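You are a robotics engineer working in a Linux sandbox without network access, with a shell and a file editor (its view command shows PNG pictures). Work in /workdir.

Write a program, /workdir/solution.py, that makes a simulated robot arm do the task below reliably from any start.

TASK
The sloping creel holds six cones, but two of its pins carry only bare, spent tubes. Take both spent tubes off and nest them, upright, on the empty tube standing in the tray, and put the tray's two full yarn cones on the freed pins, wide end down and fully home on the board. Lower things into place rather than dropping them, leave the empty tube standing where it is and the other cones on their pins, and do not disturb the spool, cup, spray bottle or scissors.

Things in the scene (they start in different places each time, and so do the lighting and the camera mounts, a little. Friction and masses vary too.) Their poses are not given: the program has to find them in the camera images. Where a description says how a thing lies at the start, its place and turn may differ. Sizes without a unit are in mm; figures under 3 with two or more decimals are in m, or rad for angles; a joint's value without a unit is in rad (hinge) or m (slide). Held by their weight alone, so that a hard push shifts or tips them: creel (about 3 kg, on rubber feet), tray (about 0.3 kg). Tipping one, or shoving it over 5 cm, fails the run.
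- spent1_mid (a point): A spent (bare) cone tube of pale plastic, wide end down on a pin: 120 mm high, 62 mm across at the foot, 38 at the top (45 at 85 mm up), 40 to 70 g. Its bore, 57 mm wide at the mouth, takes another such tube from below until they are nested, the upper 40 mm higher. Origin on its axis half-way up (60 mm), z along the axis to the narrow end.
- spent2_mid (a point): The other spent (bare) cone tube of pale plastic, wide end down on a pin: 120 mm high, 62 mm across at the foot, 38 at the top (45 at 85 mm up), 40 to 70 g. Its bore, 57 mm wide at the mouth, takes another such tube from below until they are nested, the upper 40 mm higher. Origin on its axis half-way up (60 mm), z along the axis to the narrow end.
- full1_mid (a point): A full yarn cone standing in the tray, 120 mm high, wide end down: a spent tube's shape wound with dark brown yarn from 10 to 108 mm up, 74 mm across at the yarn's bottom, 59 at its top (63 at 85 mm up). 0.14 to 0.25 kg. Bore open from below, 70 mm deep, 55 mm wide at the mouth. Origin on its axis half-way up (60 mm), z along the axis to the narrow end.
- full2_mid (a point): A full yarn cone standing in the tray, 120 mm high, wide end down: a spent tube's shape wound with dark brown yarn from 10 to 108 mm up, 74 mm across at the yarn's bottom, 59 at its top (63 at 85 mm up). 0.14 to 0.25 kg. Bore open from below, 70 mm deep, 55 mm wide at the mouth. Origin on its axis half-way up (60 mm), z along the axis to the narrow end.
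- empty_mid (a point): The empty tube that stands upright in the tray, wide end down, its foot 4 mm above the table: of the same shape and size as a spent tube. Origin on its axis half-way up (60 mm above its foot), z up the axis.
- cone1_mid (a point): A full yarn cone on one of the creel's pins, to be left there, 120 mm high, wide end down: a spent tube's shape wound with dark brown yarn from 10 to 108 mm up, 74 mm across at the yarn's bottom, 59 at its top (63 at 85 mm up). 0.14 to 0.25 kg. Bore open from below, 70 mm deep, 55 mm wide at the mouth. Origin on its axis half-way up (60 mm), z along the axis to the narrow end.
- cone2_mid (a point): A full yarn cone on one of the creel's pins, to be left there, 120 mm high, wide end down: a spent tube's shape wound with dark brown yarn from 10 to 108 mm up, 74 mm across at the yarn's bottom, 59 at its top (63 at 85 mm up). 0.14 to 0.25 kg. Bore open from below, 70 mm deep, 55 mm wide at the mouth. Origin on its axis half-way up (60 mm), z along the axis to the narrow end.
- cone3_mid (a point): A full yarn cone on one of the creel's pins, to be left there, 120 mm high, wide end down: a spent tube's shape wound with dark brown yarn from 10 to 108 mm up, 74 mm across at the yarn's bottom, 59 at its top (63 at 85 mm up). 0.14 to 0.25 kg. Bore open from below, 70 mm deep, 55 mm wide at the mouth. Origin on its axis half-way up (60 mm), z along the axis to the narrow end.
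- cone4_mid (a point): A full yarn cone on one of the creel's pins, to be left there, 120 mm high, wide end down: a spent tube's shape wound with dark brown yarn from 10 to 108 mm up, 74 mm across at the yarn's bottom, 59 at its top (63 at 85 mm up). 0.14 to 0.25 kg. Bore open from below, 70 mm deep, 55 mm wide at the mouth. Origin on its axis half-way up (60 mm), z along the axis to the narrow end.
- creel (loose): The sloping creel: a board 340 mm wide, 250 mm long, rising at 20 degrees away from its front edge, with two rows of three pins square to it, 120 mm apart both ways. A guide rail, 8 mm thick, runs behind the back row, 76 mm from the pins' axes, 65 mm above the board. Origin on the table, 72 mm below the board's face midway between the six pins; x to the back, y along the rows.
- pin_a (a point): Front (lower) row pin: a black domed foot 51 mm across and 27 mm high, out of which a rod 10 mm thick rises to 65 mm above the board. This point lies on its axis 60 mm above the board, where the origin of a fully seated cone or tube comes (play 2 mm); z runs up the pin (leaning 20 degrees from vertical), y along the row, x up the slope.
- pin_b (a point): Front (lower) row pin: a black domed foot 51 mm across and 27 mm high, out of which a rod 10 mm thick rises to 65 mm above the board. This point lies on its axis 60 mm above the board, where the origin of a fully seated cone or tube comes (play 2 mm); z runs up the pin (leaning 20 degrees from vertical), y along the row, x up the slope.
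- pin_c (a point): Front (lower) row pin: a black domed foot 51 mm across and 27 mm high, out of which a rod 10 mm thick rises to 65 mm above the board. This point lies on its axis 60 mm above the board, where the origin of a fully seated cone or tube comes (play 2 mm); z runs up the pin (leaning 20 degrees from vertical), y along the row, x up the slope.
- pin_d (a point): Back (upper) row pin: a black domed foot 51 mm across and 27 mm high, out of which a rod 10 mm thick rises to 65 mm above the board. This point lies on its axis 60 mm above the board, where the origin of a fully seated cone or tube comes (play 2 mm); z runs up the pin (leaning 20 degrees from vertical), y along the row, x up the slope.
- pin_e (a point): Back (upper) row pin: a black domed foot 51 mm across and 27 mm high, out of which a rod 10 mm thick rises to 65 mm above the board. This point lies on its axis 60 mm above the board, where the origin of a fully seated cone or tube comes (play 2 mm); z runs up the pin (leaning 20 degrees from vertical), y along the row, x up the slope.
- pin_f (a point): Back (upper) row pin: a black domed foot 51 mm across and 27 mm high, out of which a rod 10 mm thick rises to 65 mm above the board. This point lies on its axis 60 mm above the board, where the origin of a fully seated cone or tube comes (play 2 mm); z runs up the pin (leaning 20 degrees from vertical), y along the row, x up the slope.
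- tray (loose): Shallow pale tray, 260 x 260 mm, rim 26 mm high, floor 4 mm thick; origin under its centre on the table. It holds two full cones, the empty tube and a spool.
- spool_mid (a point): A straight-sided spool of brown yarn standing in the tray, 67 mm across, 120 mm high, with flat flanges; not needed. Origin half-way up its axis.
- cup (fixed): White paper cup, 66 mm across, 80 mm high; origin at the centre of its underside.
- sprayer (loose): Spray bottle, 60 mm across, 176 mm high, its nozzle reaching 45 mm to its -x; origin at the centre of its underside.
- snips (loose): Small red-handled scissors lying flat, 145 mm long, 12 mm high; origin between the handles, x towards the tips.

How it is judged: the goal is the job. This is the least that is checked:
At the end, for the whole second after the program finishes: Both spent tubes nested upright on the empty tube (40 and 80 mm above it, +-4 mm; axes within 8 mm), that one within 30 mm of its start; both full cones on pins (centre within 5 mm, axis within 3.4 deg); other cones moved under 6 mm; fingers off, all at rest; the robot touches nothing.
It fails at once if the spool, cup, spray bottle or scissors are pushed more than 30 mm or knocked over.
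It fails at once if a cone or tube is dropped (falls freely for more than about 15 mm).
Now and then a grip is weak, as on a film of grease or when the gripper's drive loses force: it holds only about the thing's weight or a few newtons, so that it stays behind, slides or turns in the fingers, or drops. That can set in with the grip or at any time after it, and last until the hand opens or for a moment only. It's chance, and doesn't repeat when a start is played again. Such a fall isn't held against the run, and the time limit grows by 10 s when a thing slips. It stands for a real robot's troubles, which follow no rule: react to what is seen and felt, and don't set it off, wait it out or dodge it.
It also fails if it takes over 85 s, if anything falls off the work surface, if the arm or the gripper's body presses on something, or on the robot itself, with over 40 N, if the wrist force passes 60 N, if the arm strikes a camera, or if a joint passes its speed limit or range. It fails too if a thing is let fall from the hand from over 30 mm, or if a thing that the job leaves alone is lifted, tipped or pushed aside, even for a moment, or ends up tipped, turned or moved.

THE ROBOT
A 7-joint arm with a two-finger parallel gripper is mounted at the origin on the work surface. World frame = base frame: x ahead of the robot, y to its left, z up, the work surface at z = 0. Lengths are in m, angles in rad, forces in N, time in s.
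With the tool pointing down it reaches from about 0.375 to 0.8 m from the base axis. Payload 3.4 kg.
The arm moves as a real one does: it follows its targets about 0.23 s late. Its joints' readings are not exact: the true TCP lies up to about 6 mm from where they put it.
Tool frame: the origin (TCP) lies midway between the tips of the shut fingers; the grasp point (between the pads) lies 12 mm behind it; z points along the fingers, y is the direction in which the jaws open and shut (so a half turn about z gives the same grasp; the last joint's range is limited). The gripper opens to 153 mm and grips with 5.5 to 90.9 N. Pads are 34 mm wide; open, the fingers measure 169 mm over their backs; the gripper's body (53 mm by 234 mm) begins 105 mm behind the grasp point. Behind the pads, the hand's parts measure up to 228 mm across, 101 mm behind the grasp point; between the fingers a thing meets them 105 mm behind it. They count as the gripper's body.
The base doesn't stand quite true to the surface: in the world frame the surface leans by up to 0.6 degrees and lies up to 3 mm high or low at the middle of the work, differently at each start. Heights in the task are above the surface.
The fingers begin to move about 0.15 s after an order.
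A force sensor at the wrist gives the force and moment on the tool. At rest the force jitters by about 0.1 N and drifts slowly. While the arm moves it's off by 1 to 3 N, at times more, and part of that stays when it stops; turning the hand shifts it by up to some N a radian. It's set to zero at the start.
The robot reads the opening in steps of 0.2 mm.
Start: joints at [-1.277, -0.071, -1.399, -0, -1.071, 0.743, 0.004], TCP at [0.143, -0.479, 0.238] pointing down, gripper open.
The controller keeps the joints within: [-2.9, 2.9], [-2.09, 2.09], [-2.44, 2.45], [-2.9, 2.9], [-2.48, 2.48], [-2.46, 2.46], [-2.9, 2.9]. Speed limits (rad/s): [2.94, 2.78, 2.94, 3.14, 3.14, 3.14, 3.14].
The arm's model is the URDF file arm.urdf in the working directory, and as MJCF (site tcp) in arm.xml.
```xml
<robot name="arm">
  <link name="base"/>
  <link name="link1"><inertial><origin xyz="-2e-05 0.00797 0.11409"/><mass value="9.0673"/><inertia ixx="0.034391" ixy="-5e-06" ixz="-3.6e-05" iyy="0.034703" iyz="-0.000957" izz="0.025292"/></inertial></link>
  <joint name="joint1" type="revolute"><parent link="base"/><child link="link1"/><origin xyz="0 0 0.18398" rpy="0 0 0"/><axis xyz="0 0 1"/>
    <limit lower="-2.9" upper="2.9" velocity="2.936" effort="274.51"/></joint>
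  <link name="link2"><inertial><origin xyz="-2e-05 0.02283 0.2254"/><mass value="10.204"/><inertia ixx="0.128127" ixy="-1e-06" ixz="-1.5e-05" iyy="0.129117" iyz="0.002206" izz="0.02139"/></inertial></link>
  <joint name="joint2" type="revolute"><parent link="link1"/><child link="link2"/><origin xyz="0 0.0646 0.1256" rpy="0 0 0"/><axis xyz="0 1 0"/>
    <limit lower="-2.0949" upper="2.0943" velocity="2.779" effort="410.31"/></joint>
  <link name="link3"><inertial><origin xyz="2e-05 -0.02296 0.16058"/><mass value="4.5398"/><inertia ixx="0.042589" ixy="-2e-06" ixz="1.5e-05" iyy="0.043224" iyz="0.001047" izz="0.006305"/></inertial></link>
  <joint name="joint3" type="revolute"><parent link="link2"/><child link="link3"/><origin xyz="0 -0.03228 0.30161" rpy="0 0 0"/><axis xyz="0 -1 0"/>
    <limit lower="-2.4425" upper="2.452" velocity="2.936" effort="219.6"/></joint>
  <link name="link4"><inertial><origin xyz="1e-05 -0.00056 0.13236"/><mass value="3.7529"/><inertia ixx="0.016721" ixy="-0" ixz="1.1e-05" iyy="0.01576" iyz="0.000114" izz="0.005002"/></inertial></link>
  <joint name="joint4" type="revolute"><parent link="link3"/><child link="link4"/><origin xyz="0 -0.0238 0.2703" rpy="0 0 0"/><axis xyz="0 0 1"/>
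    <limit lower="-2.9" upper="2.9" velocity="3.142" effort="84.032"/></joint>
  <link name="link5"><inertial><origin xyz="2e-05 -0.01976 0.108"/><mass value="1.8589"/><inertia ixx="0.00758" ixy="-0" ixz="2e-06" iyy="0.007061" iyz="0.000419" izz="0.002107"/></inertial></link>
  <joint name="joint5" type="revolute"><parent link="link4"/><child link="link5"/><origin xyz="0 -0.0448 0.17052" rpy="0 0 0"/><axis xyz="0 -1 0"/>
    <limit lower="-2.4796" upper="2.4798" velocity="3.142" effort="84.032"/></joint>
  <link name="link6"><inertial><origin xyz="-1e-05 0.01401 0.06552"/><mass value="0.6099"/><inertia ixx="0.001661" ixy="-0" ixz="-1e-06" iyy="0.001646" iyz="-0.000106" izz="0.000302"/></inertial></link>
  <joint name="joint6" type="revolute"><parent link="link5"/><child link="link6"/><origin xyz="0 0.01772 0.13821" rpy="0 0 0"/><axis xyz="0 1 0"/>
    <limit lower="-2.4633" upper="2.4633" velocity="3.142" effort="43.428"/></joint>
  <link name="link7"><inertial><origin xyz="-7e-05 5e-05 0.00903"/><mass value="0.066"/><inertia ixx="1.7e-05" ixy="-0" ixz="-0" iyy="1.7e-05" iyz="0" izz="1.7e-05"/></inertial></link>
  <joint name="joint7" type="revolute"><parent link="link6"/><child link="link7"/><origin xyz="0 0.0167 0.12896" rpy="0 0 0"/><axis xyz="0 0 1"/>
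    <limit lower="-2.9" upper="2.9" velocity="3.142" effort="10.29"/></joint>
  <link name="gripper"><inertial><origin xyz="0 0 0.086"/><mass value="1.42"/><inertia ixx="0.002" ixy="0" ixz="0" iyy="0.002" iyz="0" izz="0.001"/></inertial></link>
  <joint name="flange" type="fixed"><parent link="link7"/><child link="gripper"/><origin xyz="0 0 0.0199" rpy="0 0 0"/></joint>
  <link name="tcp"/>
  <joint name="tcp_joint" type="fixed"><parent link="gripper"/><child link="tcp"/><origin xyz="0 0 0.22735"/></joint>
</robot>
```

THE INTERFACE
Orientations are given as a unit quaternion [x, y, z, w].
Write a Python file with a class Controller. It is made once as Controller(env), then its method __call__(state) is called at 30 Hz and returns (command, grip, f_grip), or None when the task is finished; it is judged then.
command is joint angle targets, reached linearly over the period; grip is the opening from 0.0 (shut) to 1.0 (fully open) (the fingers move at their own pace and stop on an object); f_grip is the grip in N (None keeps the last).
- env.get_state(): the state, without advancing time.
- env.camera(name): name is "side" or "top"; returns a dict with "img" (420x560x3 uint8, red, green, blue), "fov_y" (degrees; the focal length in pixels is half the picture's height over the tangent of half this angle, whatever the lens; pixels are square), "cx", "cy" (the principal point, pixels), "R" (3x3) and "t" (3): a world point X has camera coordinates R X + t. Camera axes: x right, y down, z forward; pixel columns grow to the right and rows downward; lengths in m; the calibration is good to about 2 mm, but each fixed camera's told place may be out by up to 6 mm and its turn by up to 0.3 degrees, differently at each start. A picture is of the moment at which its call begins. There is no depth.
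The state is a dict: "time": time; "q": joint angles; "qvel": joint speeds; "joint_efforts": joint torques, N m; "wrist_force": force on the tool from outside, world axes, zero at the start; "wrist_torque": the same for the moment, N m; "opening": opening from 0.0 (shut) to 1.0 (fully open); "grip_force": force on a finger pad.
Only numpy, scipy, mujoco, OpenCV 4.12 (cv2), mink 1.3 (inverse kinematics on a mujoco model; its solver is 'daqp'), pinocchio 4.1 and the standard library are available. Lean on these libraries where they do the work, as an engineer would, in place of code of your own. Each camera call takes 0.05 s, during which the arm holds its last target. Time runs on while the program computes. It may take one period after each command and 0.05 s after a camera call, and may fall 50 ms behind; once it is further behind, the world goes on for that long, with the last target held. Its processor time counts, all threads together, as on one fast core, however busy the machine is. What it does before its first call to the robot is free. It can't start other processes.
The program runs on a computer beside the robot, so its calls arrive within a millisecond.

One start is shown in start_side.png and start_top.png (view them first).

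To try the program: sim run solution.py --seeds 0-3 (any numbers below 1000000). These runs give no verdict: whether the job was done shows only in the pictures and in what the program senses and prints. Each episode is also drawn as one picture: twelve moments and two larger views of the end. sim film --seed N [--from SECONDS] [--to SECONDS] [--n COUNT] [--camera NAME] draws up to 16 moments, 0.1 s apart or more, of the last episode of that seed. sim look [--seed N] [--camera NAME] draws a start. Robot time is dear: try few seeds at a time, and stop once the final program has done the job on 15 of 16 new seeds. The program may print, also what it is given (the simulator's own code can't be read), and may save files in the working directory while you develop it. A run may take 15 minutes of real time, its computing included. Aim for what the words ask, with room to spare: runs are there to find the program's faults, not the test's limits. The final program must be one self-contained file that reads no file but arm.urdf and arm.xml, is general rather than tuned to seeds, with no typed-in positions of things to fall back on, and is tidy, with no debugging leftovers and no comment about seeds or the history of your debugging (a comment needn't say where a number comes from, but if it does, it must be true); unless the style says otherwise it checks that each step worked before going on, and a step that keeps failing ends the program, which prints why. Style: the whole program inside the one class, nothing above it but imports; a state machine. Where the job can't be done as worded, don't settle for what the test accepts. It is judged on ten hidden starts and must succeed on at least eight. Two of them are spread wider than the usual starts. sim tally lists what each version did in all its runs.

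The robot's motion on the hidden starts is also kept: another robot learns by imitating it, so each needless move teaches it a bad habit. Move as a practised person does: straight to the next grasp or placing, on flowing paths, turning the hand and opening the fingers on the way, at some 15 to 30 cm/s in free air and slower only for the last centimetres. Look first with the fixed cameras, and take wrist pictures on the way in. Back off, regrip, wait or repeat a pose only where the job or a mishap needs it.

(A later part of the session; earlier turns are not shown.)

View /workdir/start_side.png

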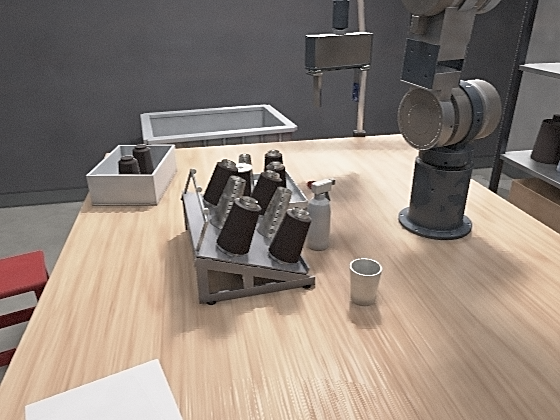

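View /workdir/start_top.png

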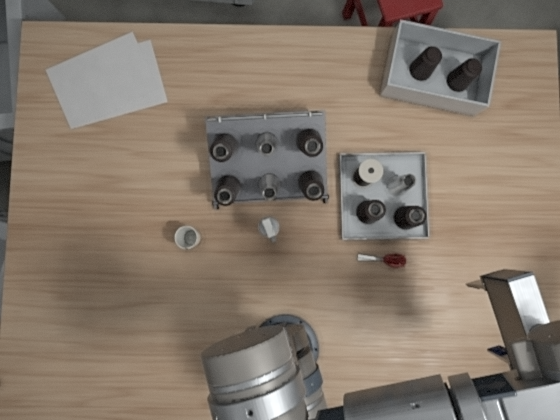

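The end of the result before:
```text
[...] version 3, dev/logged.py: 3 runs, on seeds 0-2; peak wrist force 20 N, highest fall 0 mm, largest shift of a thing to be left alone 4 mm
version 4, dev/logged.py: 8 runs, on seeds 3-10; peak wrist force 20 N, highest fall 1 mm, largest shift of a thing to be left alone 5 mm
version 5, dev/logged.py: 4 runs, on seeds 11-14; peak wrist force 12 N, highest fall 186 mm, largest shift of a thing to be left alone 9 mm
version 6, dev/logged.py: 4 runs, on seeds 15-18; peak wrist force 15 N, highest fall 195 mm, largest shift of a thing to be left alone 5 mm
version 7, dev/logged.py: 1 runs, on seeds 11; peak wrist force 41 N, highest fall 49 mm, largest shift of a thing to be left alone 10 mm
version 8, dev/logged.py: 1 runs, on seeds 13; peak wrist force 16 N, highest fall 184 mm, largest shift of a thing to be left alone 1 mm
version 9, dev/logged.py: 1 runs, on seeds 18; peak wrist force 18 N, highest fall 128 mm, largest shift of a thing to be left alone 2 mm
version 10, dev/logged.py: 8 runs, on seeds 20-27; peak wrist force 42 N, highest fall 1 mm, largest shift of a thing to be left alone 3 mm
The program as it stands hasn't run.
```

```bash
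cd /workdir && cat -n solution.py | sed -n '746,882p;1097,1200p'; cat dev/sl.py dev/pl.py
```

```text
   746	        if name == "side":
   747	            # The body's face plate is lighter and warmer than the frame round it.
   748	            facing = tool[:, 0] @ (view.eye - tcp) / np.linalg.norm(view.eye - tcp)
   749	            plate = np.array(list(product([0.0265 * np.sign(facing)], (-0.1105, 0.1105), (-0.124, -0.220))))
   750	            edge = self._outline(view, plate @ tool.T + tcp, 120)
   751	            framed = (edge[0] - tcp) @ tool[:, 2] > -0.215
   752	            terms = [(-0.5, view.light, (edge[0][framed], edge[1][framed]), 0.1, True),
   753	                     (-0.5, view.tint, edge, 0.03, True)]
   754	            usable = abs(facing) > 0.55 and self._project(view, edge[0]).min() > 8
   755	        else:
   756	            # From above, the far end of the body stands out beside the wrist.
   757	            body = np.array(list(product((-0.0265, 0.0265), (-0.1175, 0.1175), (-0.117, -0.221))))
   758	            points, normals = self._outline(view, body @ tool.T + tcp, 200)
   759	            wrist = [(self.data.body(link).xpos, radius)
   760	                     for link, radius in (("link5", 0.10), ("link6", 0.07), ("link7", 0.04))]
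   761	            shown = ((points - tcp) @ tool[:, 1] > 0.03) & ~self._hidden(view, points, wrist)
   762	            edge = points[shown], normals[shown]
   763	            terms = [(0.5, view.light, edge, 0.08, False), (0.5, view.tint, edge, 0.05, True)]
   764	            usable = np.linalg.eigvalsh(edge[1].T @ edge[1])[0] > 10
   765	        if not usable:
   766	            return
   767	        reach = 0.010 if any(s.camera == name and s.of_hand for s in self.sightings) else 0.016
   768	        shift, quality = self._match(view, terms, view.across, reach, 0.002)
   769	        if quality < 0.45 or abs(view.across @ shift).max() > reach:
   770	            return
   771	        centre, lever = edge[0].mean(0), np.zeros((3, 7))
   772	        mujoco.mj_comPos(self.model, self.data)
   773	        mujoco.mj_jac(self.model, self.data, lever, None, centre, self.model.body("gripper").id)
   774	        self.sightings.append(Record(
   775	            camera=name, of_hand=True, pixel=self._project(view, centre + shift), blur=0.5,
   776	            point=lambda estimate, _: centre + lever @ (estimate[self.JOINTS] - error)))
   777	        self._later(0.0, self._calibrate)
   778	
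   779	    # ----------------------------------------------------------------- pictures
   780	
   781	    def _look(self, name):
   782	        """A picture as log brightness (lum), log of red over blue (warm) and their gradients (light, tint)."""
   783	        self.shots[name] = self.env.camera(name)
   784	        log = cv2.log(self.shots[name]["img"].astype(np.float32) + 8)
   785	        view = self._camera(name, self.estimate)
   786	        view.lum = cv2.GaussianBlur(cv2.transform(log, np.full((1, 3), 1 / 3)), (0, 0), 0.6)
   787	        view.warm = cv2.GaussianBlur(log[..., 0] - log[..., 2], (0, 0), 1.0)
   788	        view.light, view.tint = (cv2.merge([cv2.Sobel(image, -1, *order, scale=1 / 8) for order in ((1, 0), (0, 1))])
   789	                                 for image in (view.lum, view.warm))
   790	        return view
   791	
   792	    @staticmethod
   793	    def _project(view, points):
   794	        rays = ((points - view.eye).reshape(-1, 3) @ view.matrix.T).reshape(points.shape)
   795	        return rays[..., :2] / rays[..., 2:]
   796	
   797	    @staticmethod
   798	    def _unproject(view, pixel, height):
   799	        ray = np.linalg.solve(view.matrix, np.r_[pixel, 1.0])
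   800	        return view.eye + ray * (height - view.eye[2]) / ray[2]
   801	
   802	    def _sample(self, view, image, points):
   803	        pixels = self._project(view, points).astype(np.float32).reshape(-1, points.shape[-2], 2)
   804	        values = cv2.remap(image, pixels, None, cv2.INTER_LINEAR, borderMode=cv2.BORDER_REPLICATE)
   805	        return values.reshape(points.shape[:-1] + image.shape[2:])
   806	
   807	    def _paint(self, view, mask, points):
   808	        cv2.fillConvexPoly(mask, cv2.convexHull(np.rint(self._project(view, points)).astype(np.int32)), 255)
   809	
   810	    @staticmethod
   811	    def _hidden(view, points, spheres):
   812	        rays = (points - view.eye) / np.linalg.norm(points - view.eye, axis=1)[:, None]
   813	        return np.any([np.linalg.norm(np.cross(rays, centre - view.eye), axis=1) < radius
   814	                       for centre, radius in spheres], axis=0)
   815	
   816	    @staticmethod
   817	    def _circle(foot, axis, height, radius, count=32):
   818	        across = np.linalg.svd(axis[None])[2][1:]
   819	        angle = np.arange(count)[:, None] * 2 * np.pi / count
   820	        return foot + height * axis + radius * (np.cos(angle) * across[0] + np.sin(angle) * across[1])
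   821	
   822	    def _solid(self, foot, axis, shape, margin=0.0):
   823	        return np.vstack([self._circle(foot, axis, height, radius + margin) for height, radius in shape])
   824	
   825	    @staticmethod
   826	    def _rectangle(half_x, half_y, count=8):
   827	        along, one = (np.arange(count) + 0.5) / count * 2 - 1, np.ones(count)
   828	        return np.c_[np.r_[one, -one, along, along] * half_x,
   829	                     np.r_[along, along, one, -one] * half_y, np.zeros(4 * count)]
   830	
   831	    @staticmethod
   832	    def _laid(points, places):
   833	        """Points as they lie for each place (x, y, heading) on the table."""
   834	        c, s = np.cos(places[:, 2:]), np.sin(places[:, 2:])
   835	        x, y, z = points.T
   836	        return np.stack([places[:, :1] + c * x - s * y, places[:, 1:2] + s * x + c * y, 0 * c + z], axis=-1)
   837	
   838	    def _outline(self, view, points, count):
   839	        """Evenly spaced points on a convex solid's silhouette, and their outward normals in the picture."""
   840	        pixels = self._project(view, points).astype(np.float32)
   841	        hull = cv2.convexHull(pixels, returnPoints=False).ravel()
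   842	        hull = np.r_[hull, hull[0]]
   843	        run, sides = self._run(pixels[hull]), np.diff(pixels[hull], axis=0)
   844	        at = (np.arange(count) + 0.5) * run[-1] / count
   845	        normals = sides[np.searchsorted(run, at) - 1, ::-1] * [1, -1]
   846	        return (np.stack([np.interp(at, run, column) for column in points[hull].T], axis=1),
   847	                normals / np.linalg.norm(normals, axis=1)[:, None])
   848	
   849	    @staticmethod
   850	    def _search(score, centre, reach, step, levels=3):
   851	        """Coarse-to-fine grid search for the highest score."""
   852	        centre, reach, step = (np.array(v, float) for v in (centre, reach, step))
   853	        for _ in range(levels):
   854	            ticks = [np.arange(-round(r / s), round(r / s) + 1) * s for r, s in zip(reach, step)]
   855	            grid = centre + np.stack(np.meshgrid(*ticks), axis=-1).reshape(-1, len(ticks))
   856	            scores = score(grid)
   857	            centre, reach, step = grid[np.argmax(scores)], step, step / 3
   858	        return centre, scores.max()
   859	
   860	    def _match(self, view, terms, plane, reach, step, barred=()):
   861	        """The shift within a plane that lays outlines best on a picture's edges, and how well.
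   862	
   863	        A term is (weight, gradient image, outline, slope of a clear edge, whether the slope's sign counts).
   864	        """
   865	        def score(grid):
   866	            shifts = grid @ plane
   867	            total = -1.0 * sum(np.linalg.norm((shifts - shift)[:, :2], axis=1) < 0.055 for shift in barred)
   868	            for weight, gradient, (points, normals), scale, signed in terms:
   869	                slope = np.einsum("spk,pk->sp", self._sample(view, gradient, points + shifts[:, None]), normals)
   870	                total = total + weight * np.tanh((slope if signed else abs(slope)) / scale).mean(1)
   871	            return total
   872	
   873	        best, quality = self._search(score, (0, 0), (reach,) * 2, (step,) * 2)
   874	        return best @ plane, quality
   875	
   876	    # ----------------------------------------------------------- finding things
   877	
   878	    def _find_slab(self, view, grey, rim, swing, avoid=None):
   879	        """Place of a grey rectangle on the wood; rim(margin) gives its edge, moved outward."""
   880	        def contrast(margin, image):
   881	            def score(places):
   882	                inner, outer = (self._sample(view, image, self._laid(rim(m), places)) for m in (-margin, margin))
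  1097	    def _new_edges(self, view):
  1098	        """The view with only those edges left that are new since the start and belong to nothing known."""
  1099	        ground = np.zeros(view.lum.shape, np.uint8)
  1100	        self._paint(view, ground, self._rectangle(0.38, 0.70) + [0.59, 0, 0])
  1101	        known = np.zeros_like(ground)
  1102	        for thing in self.things + [self._next_nest()] + [self._thing("tube", pin) for pin in self._free_pins()]:
  1103	            self._paint(view, known, self._solid(*self._where(thing), self.SHAPES[thing.kind], 0.003))
  1104	        fresh = copy(view)
  1105	        for name in ("light", "tint"):
  1106	            now, then = getattr(view, name), getattr(self.first_view, name)
  1107	            new = np.minimum(np.linalg.norm(now - then, axis=2) / (np.linalg.norm(now, axis=2) + 1e-4), 1)
  1108	            setattr(fresh, name, now * (new * (ground > known))[..., None])
  1109	        return fresh
  1110	
  1111	    def _find_loose(self, view, kind):
  1112	        """Quality and place of the best match, lying or standing, where the view's edges are densest."""
  1113	        density = np.linalg.norm(view.light, axis=2) + 2 * np.linalg.norm(view.tint, axis=2)
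  1114	        density, options = cv2.GaussianBlur(density, (0, 0), 10), []
  1115	        for _ in range(4):
  1116	            peak = cv2.minMaxLoc(density)[3]
  1117	            cv2.circle(density, peak, 22, 0, -1)
  1118	            middle = self._unproject(view, peak, 0.03)
  1119	            _, middle, heading, _ = max((self._find_lying(view, kind, middle, heading, 0.045)
  1120	                                         for heading in np.radians(np.arange(0, 360, 15))), key=itemgetter(0))
  1121	            options += [self._find_lying(view, kind, middle, heading + flip + turn, 0.012)
  1122	                        for flip, turn in product((0, np.pi), np.radians(np.arange(-10, 11, 2.5)))]
  1123	            foot = self._ground(self._unproject(view, peak, 0.08))
  1124	            foot, quality = self._find_upright(view, kind, foot, self.UP, 0.04)
  1125	            options.append((quality, self._thing(kind, self.LOOSE, foot)))
  1126	        best = max(options, key=itemgetter(0))
  1127	        return best[0], best[-1]
  1128	
  1129	    def _bare_spots(self, view):
  1130	        """Places on the table, within easy reach, where only wood is to be seen."""
  1131	        greyness = self._greyness(view).astype(np.float32)
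  1132	        for radius, bearing in product((0.68, 0.62), np.arange(-0.95, 0.96, 0.1)):
  1133	            spot = self._ground(radius * np.array([np.cos(bearing), np.sin(bearing), 0.0]))
  1134	            patch = np.vstack([self._circle(spot, self.UP, 0.0, r) for r in (0.015, 0.035, 0.055, 0.07)])
  1135	            if abs(self._sample(view, greyness, patch)).max() < 0.15:
  1136	                yield spot
import sys,pickle,numpy as np
np.set_printoptions(precision=1,suppress=True,linewidth=200)
D=pickle.load(open(f'/workdir/data/r{sys.argv[1]}.pkl','rb')); a,b=map(float,sys.argv[2:4]); last=None
M=dict((round(t,3),n) for t,n in D['marks'])
for s,r,p,x in D['log']:
    if a<=s['time']<=b:
        k=(round(s['opening']*153,1),round(s['grip_force']))
        if k!=last or len(sys.argv)>4: print(f"{s['time']:.2f} w={k[0]} gf={s['grip_force']:.1f}/{r[2]:.0f} x={x*1e3} F={np.array(s['wrist_force'])} T={np.array(s['wrist_torque'])*10}",M.get(round(s['time'],3),''))
        last=k
import sys,pickle,numpy as np; from plot import plot
D=pickle.load(open(f'/workdir/data/r{sys.argv[1]}.pkl','rb')); a,b=(float(x) for x in (sys.argv[2:4] or (0,99)))
log=[l for l in D['log'] if a<=l[0]['time']<=b]; G=lambda n:np.array([l[0][n] for l in log]); t=G('time'); X=np.array([l[3] for l in log])
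w=G('opening')*153
plot(t,[('pos',X),('speed',np.linalg.norm(np.gradient(X,t,axis=0),axis=1)),('F',G('wrist_force')),('T',G('wrist_torque')),('open',w),('gf',G('grip_force'))],'/workdir/pics/pl.png',H=180,marks=[m for m in D['marks'] if a<=m[0]<=b])
```

```bash
cd /workdir/dev && python3 - <<'P'
import pickle
for s in range(20,28):
    D=pickle.load(open(f'../data/r{s}.pkl','rb')); print(s,' '.join(D['msg']))
P
ls ../data; cat tb.py | head -30
```

```text
20 m(5,0.55) m(0,0.62) m(5,0.75) m(2,0.63) 3.3 tube@1 w=48.9 grip=64.0 hd=30 m(1,0.81) gap=-0.2 slide=0.0 hd=0
 10.1 cone@8 w=63.8 grip=63.7 hd=0 gap=1.7 slide=0.0 hd=40
 see(tube@9,3.8,0.70) 16.8 tube@5 w=48.9 grip=63.9 hd=0 gap=-0.2 slide=0.0 hd=0
 see(cone@1,1.3,0.79) 23.1 cone@7 w=64.2 grip=63.6 hd=0 gap=1.3 slide=0.0 hd=0
 see(tube@9,2.8,0.61) side([ 4.8 -1.7  1.4],0.58) side([-1.   1.1 -1.9],0.73) [review 27.2] see(spool@6,0.0,0.81) see(cone@5,2.0,0.75) see(cone@1,1.3,0.79) see(tube@9,2.8,0.62) see(spool@6,0.0,0.81) see(cone@5,2.0,0.74) see(cone@1,1.3,0.79) see(tube@9,2.8,0.63) [done 30.8]
21 m(8,0.71) m(29,0.44) m(0,0.74) m(1,0.67) 4.6 tube@4 w=48.1 grip=64.0 hd=-6 m(3,0.69) gap=2.6 slide=0.0 hd=-6
 11.7 cone@7 w=63.6 grip=63.4 hd=-6 gap=-2.2 slide=0.0 hd=-6
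 see(cone@4,1.3,0.62) see(tube@9,1.0,0.66) 20.0 tube@2 w=48.3 grip=63.4 hd=-6 gap=2.1 slide=0.0 hd=-6
 see(cone@4,1.3,0.64) 27.6 cone@8 w=64.0 grip=63.4 hd=-6 gap=-3.2 slide=1.4 hd=-6
 see(cone@4,1.3,0.62) see(tube@9,0.4,0.61) side([ 4.5 -2.3  3. ],0.61) side([-0.2  0.3 -0.6],0.55) [review 33.7] see(spool@6,0.0,0.80) see(cone@4,1.3,0.63) see(cone@2,1.0,0.59) see(tube@9,0.4,0.62) see(spool@6,0.0,0.80) see(cone@4,1.3,0.63) see(cone@2,1.0,0.59) see(tube@9,0.4,0.62) [done 36.5]
22 m(5,0.63) m(2,0.65) m(6,0.61) m(3,0.57) 3.2 tube@1 w=48.5 grip=64.5 hd=2 m(2,0.65) gap=-0.0 slide=0.0 hd=2
 9.3 cone@7 w=65.0 grip=64.0 hd=2 [halt 9.6] 10.0 cone@7 w=65.0 grip=64.0 hd=2 gap=-12.4 slide=35.5 hd=2
 12.8 cone@7 w=63.6 grip=62.6 hd=2 gap=0.0 slide=0.0 hd=2
 see(tube@9,2.8,0.73) 19.3 tube@5 w=48.5 grip=63.9 hd=2 gap=0.3 slide=0.0 hd=2
 see(cone@1,0.4,0.66) 25.0 cone@8 w=65.5 grip=63.9 hd=2 gap=-2.8 slide=2.7 hd=2
 see(tube@9,3.6,0.78) side([ 0.4  0.6 -1.4],0.45) side([-2.4  1.4 -1.8],0.61) [done 30.3]
23 m(4,0.59) m(29,0.53) m(3,0.81) m(3,0.70) 4.2 tube@1 w=48.9 grip=65.0 hd=-5 m(4,0.76) gap=3.1 slide=0.0 hd=-5
 10.9 cone@8 w=65.0 grip=63.9 hd=-25 [halt 11.4] 11.8 cone@8 w=65.0 grip=63.9 hd=-25 gap=-2.1 slide=45.1 hd=-25
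 13.9 cone@8 w=64.2 grip=63.4 hd=-25 gap=2.7 slide=1.4 hd=-5
 see(tube@9,1.4,0.54) 20.7 tube@5 w=48.9 grip=64.7 hd=-5 gap=4.2 slide=1.0 hd=-5
 see(cone@1,7.1,0.49) [reopen 27.8] [review 28.1] see(spool@6,0.0,0.69) see(cone@7,2.3,0.84) see(cone@1,7.1,0.49) see(tube@9,2.7,0.52) see(spool@6,0.0,0.70) see(cone@7,0.0,0.84) see(cone@1,0.0,0.48) see(tube@9,2.7,0.52) see(tube@9,2.7,0.52) 35.2 cone@1 w=64.6 grip=64.7 hd=-5 gap=0.4 slide=1.4 hd=-5
 see(cone@1,5.4,0.50) 39.3 cone@7 w=64.0 grip=63.7 hd=-5 gap=3.6 slide=0.0 hd=-5
 see(cone@1,4.9,0.50) see(tube@9,2.7,0.50) side([-0.4 -1.4  3. ],0.61) side([ 0.1  0.3 -0.6],0.53) [done 44.8]
24 m(3,0.71) m(1,0.73) m(1,0.71) m(1,0.72) 3.0 tube@0 w=48.5 grip=63.8 hd=0 m(0,0.70) gap=1.7 slide=0.0 hd=0
 10.0 cone@8 w=65.0 grip=63.8 hd=0 [halt 10.5] [reopen 10.9] [review 11.7] see(spool@6,0.4,0.71) see(cone@7,0.0,0.80) see(cone@8,2.0,0.62) see(tube@9,2.2,0.63) see(spool@6,0.0,0.70) see(cone@7,0.0,0.80) see(cone@8,0.0,0.62) see(tube@9,2.0,0.63) 17.5 cone@8 w=63.8 grip=63.6 hd=0 gap=-3.9 slide=1.4 hd=0
 see(tube@9,1.9,0.63) 25.4 tube@4 w=48.7 grip=63.7 hd=0 gap=0.1 slide=0.0 hd=0
 see(cone@0,1.4,0.60) 32.1 cone@7 w=63.8 grip=63.5 hd=0 gap=0.8 slide=0.0 hd=0
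 see(tube@9,3.4,0.67) side([ 1.9  3.1 -7.4],0.51) side([-0.9  0.8 -1.2],0.60) [review 37.1] see(spool@6,0.0,0.71) see(cone@4,1.6,0.64) see(cone@0,1.4,0.58) see(tube@9,3.2,0.68) see(spool@6,0.0,0.71) see(cone@4,1.6,0.63) see(cone@0,1.4,0.58) see(tube@9,0.4,0.68) [done 40.6]
25 m(4,0.63) m(2,0.47) m(5,0.73) m(3,0.57) 3.9 tube@3 w=48.9 grip=65.0 hd=-2 m(1,0.75) gap=3.5 slide=0.0 hd=-2
 10.1 cone@8 w=64.6 grip=63.8 hd=-12 gap=-4.8 slide=1.4 hd=-2
 see(cone@3,0.4,0.57) see(tube@9,0.6,0.56) 17.1 tube@2 w=46.0 grip=81.3 hd=-2 gap=3.3 slide=0.0 hd=-2
 see(cone@3,0.4,0.57) 24.1 cone@7 w=62.3 grip=81.4 hd=-2 gap=-4.1 slide=1.4 hd=-2
 see(cone@3,0.4,0.57) see(tube@9,4.0,0.50) side([ 0.1 -0.4  0.8],0.52) side([ 0.5 -0.  -0.2],0.53) [done 30.0]
26 m(9,0.62) m(2,0.47) m(4,0.82) m(2,0.71) 4.1 tube@1 w=48.7 grip=64.1 hd=3 m(2,0.78) gap=2.4 slide=0.0 hd=3
 10.7 cone@8 w=65.5 grip=63.7 hd=3 gap=-2.8 slide=1.4 hd=3
 see(tube@9,3.8,0.57) 17.8 tube@5 w=48.5 grip=63.9 hd=3 gap=3.1 slide=0.0 hd=3
 see(cone@1,1.0,0.77) 24.8 cone@7 w=63.8 grip=63.6 hd=13 gap=-3.5 slide=1.4 hd=3
 see(tube@9,3.8,0.53) side([ 3.3 -1.6  2.1],0.57) side([-1.1  1.2 -2.3],0.51) [review 30.5] see(spool@6,1.0,0.84) see(cone@5,2.0,0.74) see(cone@1,1.0,0.79) see(tube@9,3.8,0.53) see(spool@6,0.4,0.83) see(cone@5,2.0,0.73) see(cone@1,1.0,0.77) see(tube@9,0.0,0.52) [done 33.9]
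27 m(5,0.62) m(1,0.58) m(2,0.77) m(3,0.71) 3.4 tube@1 w=49.8 grip=64.3 hd=8 m(1,0.81) gap=2.0 slide=0.0 hd=-2
 10.2 cone@8 w=65.0 grip=63.7 hd=-3 gap=-1.8 slide=1.4 hd=17
 see(tube@9,3.8,0.73) 17.6 tube@5 w=49.1 grip=64.2 hd=-3 gap=0.9 slide=0.0 hd=-3
 see(cone@1,0.4,0.80) 23.6 cone@7 w=65.5 grip=63.8 hd=-3 gap=-1.7 slide=1.4 hd=-3
 see(tube@9,3.8,0.76) side([-1.   0.9 -1.4],0.59) side([-0.9  1.3 -2.4],0.71) [done 28.0]
drop
probe_0.4416.pkl
probe_0.4455.pkl
r0.pkl
r1.pkl
r10.pkl
r11.pkl
r12.pkl
r13.pkl
r14.pkl
r15.pkl
r16.pkl
r17.pkl
r18.pkl
r2.pkl
r20.pkl
r21.pkl
r22.pkl
r23.pkl
r24.pkl
r25.pkl
r26.pkl
r27.pkl
r3.pkl
r4.pkl
r5.pkl
r6.pkl
r7.pkl
r8.pkl
r9.pkl
s0.pkl
s1.pkl
s10.pkl
s11.pkl
s12.pkl
s13.pkl
s14.pkl
s15.pkl
s2.pkl
s3.pkl
s4.pkl
s5.pkl
s6.pkl
s7.pkl
s8.pkl
s9.pkl
set2
import sys,os,time,glob; sys.path.insert(0,'/workdir'); os.chdir('/workdir')
from common import *; from solution import Controller
np.set_printoptions(precision=2,suppress=True,linewidth=220)
class Env:
    def camera(s,n): return s.c[n]
def scenes():
    S=[(i,load(i)['top'][0],load(i)['side'][0]) for i in range(16)]
    for f in sorted(glob.glob('data/r[0-9]*.pkl')):
        if int(f[6:-4])>15: p=pickle.load(open(f,'rb'))['pics']; S.append((int(f[6:-4]),p[0][2],p[1][2]))
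    for i,t,s in S:
        e=Env(); e.c={'top':t,'side':s}; c=Controller(e); v=c._look('top'); p=c._read_scene(v)
        if p: print(i,p)
        c._sight_cones(c._look('side')); c._calibrate(); yield i,c,c._look('top'),c._look('side')
if __name__=='__main__':
  T=[]
  for i,c,v,w in scenes():
    f,a=c._where(c.empty); row=[]
    for view,im,N,Z in((v,c.shots['top']['img'][:,:,::-1].copy(),40,5),(v,cv2.cvtColor(np.clip((v.warm-np.percentile(v.warm,3))*900,0,255).astype(np.uint8),8),40,5),(w,c.shots['side']['img'][:,:,::-1].copy(),67,3)):
        o=np.rint(c._project(view,f+.075*a)).astype(int)-N//2; t=cv2.resize(im[o[1]:o[1]+N,o[0]:o[0]+N],None,fx=Z,fy=Z,interpolation=cv2.INTER_CUBIC)[:200,:200].copy()
        for X in(c._outline(view,c._solid(f,a,c.SHAPES['tube']),24)[0],c._circle(f,a,.12,.019,10)):
            for u in c._project(view,X): cv2.circle(t,tuple(np.rint((u-o+.5)*Z-.5).astype(int)),1,(0,0,255),-1)
        row.append(t)
    cv2.putText(row[0],str(i),(3,18),0,.6,(0,255,255),2); T.append(np.hstack(row))
  while len(T)%3: T.append(T[0]*0)
  cv2.imwrite('pics/by.png',np.vstack([np.hstack(T[i:i+3]) for i in range(0,len(T),3)]))
```

```bash
cd /workdir/dev && python3 sl.py 22 9.2 11.6 a; python3 sl.py 24 9.9 11.8 a
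```

```text
9.20 w=78.2 gf=0.0/25 x=[564.2 180.6  65.8] F=[0.1 0.5 0.5] T=[ 0.3  0.1 -0. ] 
9.23 w=71.5 gf=1.3/25 x=[564.4 180.6  65.6] F=[3.4 0.3 1.8] T=[ 0.4 -7.4 -0. ] 
9.27 w=65.9 gf=25.4/25 x=[565.1 180.9  65.5] F=[-0.6  0.5  4.2] T=[0.1 3.1 0. ] 
9.30 w=65.3 gf=25.1/25 x=[565.1 180.9  65.5] F=[-0.1 -0.1  4.9] T=[-0.2  1.6 -0. ] 
9.33 w=65.0 gf=25.1/25 x=[565.1 180.8  65.4] F=[0.3 0.1 6.3] T=[0.1 0.9 0.2] carry
9.37 w=65.0 gf=25.2/25 x=[565.1 180.8  65.4] F=[0.5 0.2 7.3] T=[0.3 0.4 0.2] 
9.40 w=64.8 gf=25.2/25 x=[565.  180.8  65.4] F=[0.5 0.2 7.5] T=[0.3 0.3 0.2] 
9.43 w=64.8 gf=25.2/25 x=[565.  180.8  65.4] F=[0.5 0.2 7.4] T=[0.3 0.5 0.1] 
9.47 w=64.8 gf=25.0/25 x=[565.  180.8  65.3] F=[1.6 0.2 3. ] T=[ 0.6 -2.9 -0.7] 
9.50 w=64.6 gf=25.0/25 x=[565.  180.8  65.3] F=[0.8 0.2 3.1] T=[ 0.3 -0.9 -1. ] 
9.53 w=64.4 gf=25.0/25 x=[564.9 180.8  65.3] F=[0.3 0.  2.7] T=[ 0.1 -0.4 -1.4] 
9.57 w=64.0 gf=25.1/25 x=[564.9 180.8  65.3] F=[0.9 0.2 2.7] T=[ 0.3 -1.7 -1.4] 
9.60 w=63.6 gf=25.0/25 x=[564.6 180.7  65.3] F=[1.4 0.4 1.4] T=[ 1.  -3.4 -0.8] 
9.63 w=63.4 gf=25.0/25 x=[564.1 180.5  65.5] F=[ 1.7  0.1 -0.1] T=[ 0.9 -3.7 -0.2] halt
9.67 w=63.4 gf=25.0/25 x=[563.3 180.3  66.2] F=[ 1.2  0.5 -1.4] T=[ 0.8 -3.   0. ] 
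9.70 w=63.4 gf=25.0/25 x=[562.4 180.   67.4] F=[ 0.6  0.4 -1.2] T=[ 0.6 -2.2  0.1] 
9.73 w=63.2 gf=25.0/25 x=[561.7 179.8  69.3] F=[-0.8 -0.4 -1.7] T=[ 0.1 -1.   0.1] 
9.77 w=63.0 gf=25.0/25 x=[561.3 179.6  71.8] F=[-0.4 -0.4 -2.1] T=[ 0.1  0.  -0.1] 
9.80 w=63.0 gf=25.0/25 x=[561.4 179.7  74.6] F=[-0.8 -0.5 -1.8] T=[-0.   0.5  0.1] 
9.83 w=62.3 gf=25.0/25 x=[561.8 179.8  77.4] F=[-1.  -0.7  3.4] T=[-0.3  1.4  0. ] 
9.87 w=61.9 gf=25.0/25 x=[562.4 180.   80. ] F=[-1.4 -0.   2.8] T=[-0.3  2.9  0. ] 
9.90 w=61.5 gf=25.0/25 x=[562.9 180.2  82.1] F=[-1.2 -0.   3. ] T=[-0.1  3.4 -0.1] 
9.93 w=61.3 gf=25.0/25 x=[563.2 180.3  83.6] F=[-1.3 -0.1  2.6] T=[-0.1  3.4  0. ] 
9.97 w=61.1 gf=25.0/25 x=[563.3 180.3  84.5] F=[-0.8 -0.5  2.6] T=[-0.1  3.2  0. ] 
10.00 w=61.1 gf=25.0/25 x=[563.3 180.3  85. ] F=[-0.6 -0.5  3.1] T=[-0.   2.4  0. ] carry
10.03 w=61.1 gf=25.1/25 x=[563.2 180.2  85.1] F=[-0.7 -0.2  4.8] T=[0.1 1.8 0. ] 
10.07 w=60.9 gf=25.1/25 x=[563.  180.2  85.2] F=[-0.4 -0.2  5.1] T=[0.2 1.5 0.1] 
10.10 w=60.9 gf=25.1/25 x=[562.9 180.1  85.1] F=[ 0.  -0.1  4.7] T=[ 0.4  0.6 -0. ] 
10.13 w=60.9 gf=25.1/25 x=[562.8 180.1  85.1] F=[0.2 0.1 4.4] T=[ 0.4 -0.4  0.1] 
10.17 w=60.9 gf=25.1/25 x=[562.7 180.1  85.1] F=[0.3 0.2 3.8] T=[ 0.5 -0.9 -0. ] 
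10.20 w=60.9 gf=25.0/25 x=[562.6 180.1  85.2] F=[0.5 0.2 2.2] T=[ 0.4 -0.8  0.1] 
10.23 w=60.9 gf=25.0/25 x=[562.4 180.1  85.4] F=[0.4 0.3 1.5] T=[ 0.2 -0.6 -0. ] 
10.27 w=60.9 gf=25.0/25 x=[562.3 180.   85.6] F=[0.3 0.  1.6] T=[ 0.2 -0.6  0. ] lower
10.30 w=60.9 gf=25.0/25 x=[562.4 180.   86. ] F=[ 0.  -0.4  1.8] T=[ 0.1 -0.2  0.1] 
10.33 w=60.6 gf=25.0/25 x=[562.5 180.   86.5] F=[-0.3 -0.7  1.9] T=[0.  0.3 0. ] 
10.37 w=60.6 gf=25.0/25 x=[562.7 180.1  87.1] F=[-0.4 -0.6  1.5] T=[-0.1  0.7 -0. ] 
10.40 w=60.4 gf=25.0/25 x=[562.9 180.1  87.7] F=[-0.3 -0.2  1.3] T=[-0.1  1.2  0. ] 
10.43 w=60.4 gf=25.0/25 x=[563.  180.2  88.4] F=[-0.7 -0.   1.5] T=[-0.2  1.6  0.1] 
10.47 w=60.4 gf=25.0/25 x=[563.1 180.2  89. ] F=[-0.2  0.1  1.6] T=[-0.   1.8 -0.1] 
10.50 w=60.2 gf=25.0/25 x=[563.2 180.2  89.5] F=[-0.5  0.3  1.8] T=[-0.1  1.8 -0. ] 
10.53 w=60.2 gf=25.0/25 x=[563.2 180.3  90. ] F=[-0.9 -0.3  1.6] T=[-0.1  1.7  0. ] 
10.57 w=60.0 gf=25.0/25 x=[563.2 180.2  90.5] F=[-0.9 -0.2  1.7] T=[-0.   1.7  0.1] 
10.60 w=60.0 gf=25.0/25 x=[563.2 180.2  90.9] F=[-0.8 -0.4  1.6] T=[-0.1  1.7  0.1] 
10.63 w=60.0 gf=25.0/25 x=[563.2 180.2  91.4] F=[-0.9  0.   1.6] T=[-0.1  1.8  0. ] 
10.67 w=59.8 gf=25.0/25 x=[563.2 180.3  91.9] F=[-1.   0.   1.6] T=[-0.1  1.9 -0.1] 
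10.70 w=59.8 gf=25.0/25 x=[563.3 180.3  92.4] F=[-0.6  0.2  1.6] T=[ 0.   2.  -0.1] 
10.73 w=59.8 gf=25.0/25 x=[563.3 180.3  92.8] F=[-0.7 -0.1  2. ] T=[-0.1  2.1 -0.2] 
10.77 w=59.6 gf=25.0/25 x=[563.3 180.3  93.1] F=[-0.8 -0.1  2. ] T=[-0.1  2.2 -0.1] 
10.80 w=59.6 gf=25.0/25 x=[563.4 180.3  93.4] F=[-0.8 -0.2  2.3] T=[-0.   2.2 -0. ] 
10.83 w=59.6 gf=25.0/25 x=[563.4 180.3  93.6] F=[-1.   0.1  2.2] T=[ 0.1  2.4 -0. ] 
10.87 w=59.6 gf=25.0/25 x=[563.4 180.3  93.8] F=[-1.1 -0.1  2.1] T=[-0.   2.3  0.1] 
10.90 w=59.6 gf=25.0/25 x=[563.4 180.3  93.9] F=[-1.1 -0.3  2.1] T=[0.  2.2 0. ] 
10.93 w=59.6 gf=25.0/25 x=[563.4 180.3  93.9] F=[-0.8 -0.4  2. ] T=[0.  2.2 0.1] 
10.97 w=59.6 gf=25.0/25 x=[563.4 180.3  94. ] F=[-0.9 -0.3  2. ] T=[-0.   2.4  0.1] 
11.00 w=59.6 gf=25.0/25 x=[563.4 180.3  94. ] F=[-1.  -0.2  2.2] T=[-0.1  2.4  0. ] 
11.03 w=59.6 gf=25.0/25 x=[563.4 180.3  94. ] F=[-0.9 -0.2  2.3] T=[-0.   2.4  0. ] 
11.07 w=59.6 gf=25.0/25 x=[563.4 180.3  94. ] F=[-0.9 -0.2  2.4] T=[-0.   2.5  0.1] 
11.10 w=59.6 gf=25.0/25 x=[563.4 180.3  94. ] F=[-1.  -0.1  2.5] T=[-0.   2.4 -0. ] 
11.13 w=59.6 gf=25.0/25 x=[563.4 180.3  94. ] F=[-1.  -0.2  2.4] T=[-0.   2.4  0.1] 
11.17 w=59.6 gf=25.0/25 x=[563.4 180.3  94. ] F=[-0.9 -0.2  2.5] T=[-0.   2.4  0.1] 
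11.20 w=59.6 gf=25.1/25 x=[563.4 180.3  94. ] F=[-0.7  0.   3.7] T=[ 0.1  1.8 -0. ] 
11.23 w=59.6 gf=25.2/25 x=[563.3 180.3  93.9] F=[-1.5 -0.2  6.3] T=[-0.1  3.8  0.1] 
11.27 w=59.6 gf=25.2/25 x=[563.3 180.3  93.8] F=[-1.7 -0.2  6.8] T=[-0.1  4.8 -0. ] 
11.30 w=59.6 gf=25.2/25 x=[563.3 180.3  93.6] F=[-1.8 -0.1  6.7] T=[-0.1  5.  -0.1] 
11.33 w=59.6 gf=25.2/25 x=[563.3 180.3  93.3] F=[-2.  -0.1  6.9] T=[-0.1  5.1 -0.1] 
11.37 w=59.6 gf=25.2/25 x=[563.3 180.3  93. ] F=[-1.9  0.2  6.9] T=[-0.   5.1 -0.1] 
11.40 w=59.8 gf=25.2/25 x=[563.4 180.3  92.7] F=[-1.9 -0.1  6.9] T=[0. 5. 0.] 
11.43 w=59.8 gf=25.2/25 x=[563.3 180.3  92.3] F=[-1.8  0.   6.5] T=[ 0.   5.1 -0. ] 
11.47 w=59.8 gf=25.2/25 x=[563.3 180.3  91.8] F=[-2.  -0.1  6.2] T=[0.  4.9 0. ] 
11.50 w=60.0 gf=25.2/25 x=[563.3 180.3  91.4] F=[-1.8  0.2  6.3] T=[ 0.   5.  -0.1] 
11.53 w=60.0 gf=25.2/25 x=[563.3 180.3  90.9] F=[-1.9 -0.2  6.1] T=[ 0.1  5.  -0.1] 
11.57 w=60.0 gf=25.2/25 x=[563.3 180.2  90.4] F=[-1.6 -0.2  6.4] T=[-0.  5.  0.] 
11.60 w=60.2 gf=25.2/25 x=[563.3 180.2  90. ] F=[-1.9  0.1  6.3] T=[-0.  5. -0.] 
9.90 w=65.9 gf=25.4/25 x=[481.4 361.5  69.2] F=[-1.5  0.4  2.3] T=[-0.2  3.5 -0.1] 
9.93 w=65.3 gf=25.1/25 x=[481.3 361.5  69.1] F=[-0.7  0.3  3.8] T=[-0.   1.1  0.2] 
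9.97 w=65.0 gf=25.1/25 x=[481.3 361.5  69. ] F=[-0.7  0.7  5.5] T=[0.5 1.9 0.2] carry
10.07 w=65.0 gf=25.1/25 x=[481.3 361.5  69. ] F=[-0.9  0.4  6.9] T=[0.1 2.3 0.3] 
10.10 w=65.0 gf=14.1/25 x=[481.4 361.6  68.9] F=[-0.1  0.2  2.1] T=[-0.3 -0.5 -0.9] 
10.13 w=65.3 gf=8.5/25 x=[481.4 361.6  68.8] F=[-0.1  0.7  1.7] T=[ 0.3 -0.6 -0.8] 
10.17 w=65.3 gf=7.5/25 x=[481.3 361.5  68.6] F=[-0.2  0.5  1.2] T=[ 0.2 -0.6 -0.8] 
10.20 w=65.0 gf=7.3/25 x=[481.1 361.4  68.4] F=[-0.4  0.3  1. ] T=[-0.  -0.6 -1. ] 
10.23 w=64.6 gf=7.3/25 x=[481.1 361.3  68.3] F=[-0.7  0.1  0.9] T=[ 0.  -0.3 -0.9] 
10.27 w=64.2 gf=7.2/25 x=[481.1 361.4  68.3] F=[-0.4  0.3  1. ] T=[ 0.1 -0.7 -0.2] 
10.30 w=64.2 gf=7.2/25 x=[481.  361.3  68.3] F=[-0.   0.6  0.1] T=[ 0.5 -1.6 -0. ] 
10.33 w=64.2 gf=7.2/25 x=[480.7 361.1  68.6] F=[ 0.   0.5 -0.2] T=[ 0.6 -2.3 -0.2] 
10.37 w=64.2 gf=7.2/25 x=[480.3 360.8  69.2] F=[ 0.2  0.4 -0.9] T=[ 0.4 -2.7 -0.1] 
10.40 w=64.2 gf=7.2/25 x=[479.9 360.4  70.4] F=[ 0.2  0.2 -1.6] T=[ 0.4 -2.6 -0.1] 
10.43 w=64.0 gf=7.2/25 x=[479.5 360.1  72.3] F=[ 0.1  0.1 -2.1] T=[ 0.1 -2.3 -0.1] 
10.47 w=63.8 gf=7.2/25 x=[479.1 359.9  75. ] F=[ 0.1  0.2 -2.1] T=[ 0.2 -1.7  0. ] 
10.50 w=63.6 gf=7.2/25 x=[478.9 359.8  78.3] F=[ 0.5 -0.5 -1. ] T=[ 0.1 -0.8 -0.1] 
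10.53 w=63.2 gf=7.2/25 x=[478.7 359.8  82.4] F=[ 0.2 -1.1 -1. ] T=[ 0.  -1.2  0.1] halt
10.57 w=62.3 gf=7.2/25 x=[478.7 359.9  87.3] F=[-0.5 -0.6 -0.4] T=[ 0.2 -0.7  0.1] 
10.60 w=61.5 gf=7.2/25 x=[478.6 360.1  92.8] F=[ 0.3  0.3 -0.2] T=[ 0.2 -0.6  0.3] 
10.63 w=60.4 gf=7.2/25 x=[478.6 360.2  99.1] F=[-0.7  0.5  0.1] T=[-0.   0.   0.2] 
10.67 w=59.4 gf=7.2/25 x=[478.9 360.6 105.6] F=[-1.5  0.1 -0. ] T=[-0.1  0.9  0.2] 
10.70 w=58.3 gf=7.2/25 x=[479.5 361.1 112. ] F=[-1.1  0.8  1. ] T=[-0.   1.4  0. ] 
10.73 w=57.1 gf=7.1/25 x=[480.3 361.8 117.7] F=[-0.9  1.4  2.9] T=[0.2 1.5 0.1] 
10.77 w=48.5 gf=8.1/25 x=[480.7 362.2 122.5] F=[-2.3  0.7 12.5] T=[ 0.3  8.3 -0. ] 
10.80 w=42.0 gf=7.4/25 x=[480.9 362.4 126.2] F=[-2.3 -0.1 10.3] T=[ 0.   8.1 -0.1] 
10.83 w=37.4 gf=7.2/25 x=[481.  362.6 128.8] F=[-2.4  0.7  9.5] T=[ 0.   7.1 -0. ] 
10.87 w=32.0 gf=4.7/25 x=[480.9 362.6 130.5] F=[-1.8  0.8 10.4] T=[ 0.9 10.1  0. ] reopen
10.90 w=18.6 gf=15.2/25 x=[480.  362.1 131.7] F=[-8.1  0.1 28.9] T=[ 0.6 19.5  0. ] 
10.93 w=14.0 gf=6.0/25 x=[479.7 362.  132.5] F=[-3.8 -0.  11. ] T=[-0.3 10.   0.1] 
10.97 w=11.7 gf=7.3/25 x=[479.8 362.1 133. ] F=[-4.1  0.5 13.8] T=[ 0.4 11.5 -0. ] 
11.00 w=7.1 gf=0.0/25 x=[479.8 361.9 132.9] F=[ 0.1  0.1 -0.9] T=[-0.4  0.1 -0. ] 
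11.03 w=5.6 gf=0.0/25 x=[479.7 361.8 132.8] F=[-0.1  0.8  0.4] T=[ 0.2 -0.1 -0. ] 
11.07 w=9.6 gf=0.0/25 x=[479.6 361.6 132.6] F=[-0.3  0.6  0. ] T=[ 0.2 -0.1 -0. ] 
11.10 w=15.5 gf=0.0/25 x=[479.5 361.4 132.4] F=[-0.3  0.4  0.1] T=[ 0.   0.1 -0.1] 
11.13 w=22.0 gf=0.0/25 x=[479.3 361.2 132.1] F=[-0.   0.2  0.3] T=[-0.1  0.   0. ] 
11.17 w=29.1 gf=0.2/25 x=[479.  361.1 131.8] F=[-0.1  0.4  0.6] T=[ 0.2  0.4 -0. ] 
11.20 w=36.2 gf=1.7/25 x=[478.8 360.9 131.4] F=[-1.3  0.3  3.3] T=[0.1 1.4 0.1] 
11.23 w=43.5 gf=5.1/25 x=[478.8 360.9 131.3] F=[-1.7  0.2 10.1] T=[ 0.2  0.7 -0. ] 
11.27 w=50.8 gf=6.4/25 x=[478.8 360.9 131.3] F=[-1.7  0.  13.1] T=[ 0.1 -0.5 -0.1] 
11.30 w=58.3 gf=6.6/25 x=[478.8 360.9 131.4] F=[-1.3 -0.  13.5] T=[ 0.1 -2.  -0.2] 
11.33 w=65.7 gf=5.8/25 x=[478.9 360.9 131.4] F=[-0.8 -0.1 11.9] T=[ 0.1 -2.9  0. ] 
11.37 w=73.0 gf=4.8/25 x=[478.9 360.9 131.5] F=[-0.4  0.1 10. ] T=[ 0.1 -3.3 -0.1] reach
11.40 w=80.5 gf=3.7/25 x=[478.9 360.9 131.5] F=[-0.3  0.   7.7] T=[-0.  -3.1 -0. ] 
11.43 w=86.4 gf=2.7/25 x=[478.9 360.9 131.4] F=[-0.1 -0.   5.7] T=[-0.1 -2.7 -0.1] 
11.47 w=89.1 gf=2.4/25 x=[478.9 360.9 131.4] F=[-0.2  0.   5.1] T=[ 0.1 -2.4 -0.1] 
11.50 w=90.6 gf=2.3/25 x=[478.9 360.9 131.4] F=[-0.2  0.1  5.1] T=[ 0.1 -2.3 -0.2] 
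11.53 w=91.4 gf=2.8/25 x=[478.9 360.9 131.3] F=[-0.   0.   6.3] T=[ 0.2 -3.1 -0.1] 
11.57 w=91.6 gf=4.3/25 x=[478.9 360.8 131.2] F=[-0.2 -0.1  9.3] T=[-0.2 -4.8 -0.1] 
11.60 w=91.8 gf=6.2/25 x=[479.2 361.  130.9] F=[ 0.  -0.3 13.4] T=[-0.5 -7.4 -0.2] 
11.63 w=92.0 gf=9.1/25 x=[480.  361.5 130.5] F=[ 0.3 -0.4 18.7] T=[ -0.9 -11.9  -0.4] 
11.67 w=92.0 gf=13.3/25 x=[481.4 362.2 129.9] F=[ 1.9 -1.3 27.2] T=[ -1.9 -19.1  -0.5] review
11.70 w=92.0 gf=18.5/25 x=[483.4 363.2 129.1] F=[ 4.  -1.6 38. ] T=[ -3.  -29.2  -0.7] 
11.73 w=92.0 gf=22.7/25 x=[485.9 364.3 128.1] F=[ 7.  -0.7 45.1] T=[ -2.7 -40.9  -1.1] 
11.77 w=92.0 gf=21.2/25 x=[487.5 364.8 127.6] F=[ 8.4 -0.5 41.5] T=[ -0.8 -41.3  -0.7] 
11.80 w=92.0 gf=16.2/25 x=[487.8 364.7 127.5] F=[ 6.6 -0.4 31.9] T=[ -0.1 -31.6  -0.5]
```

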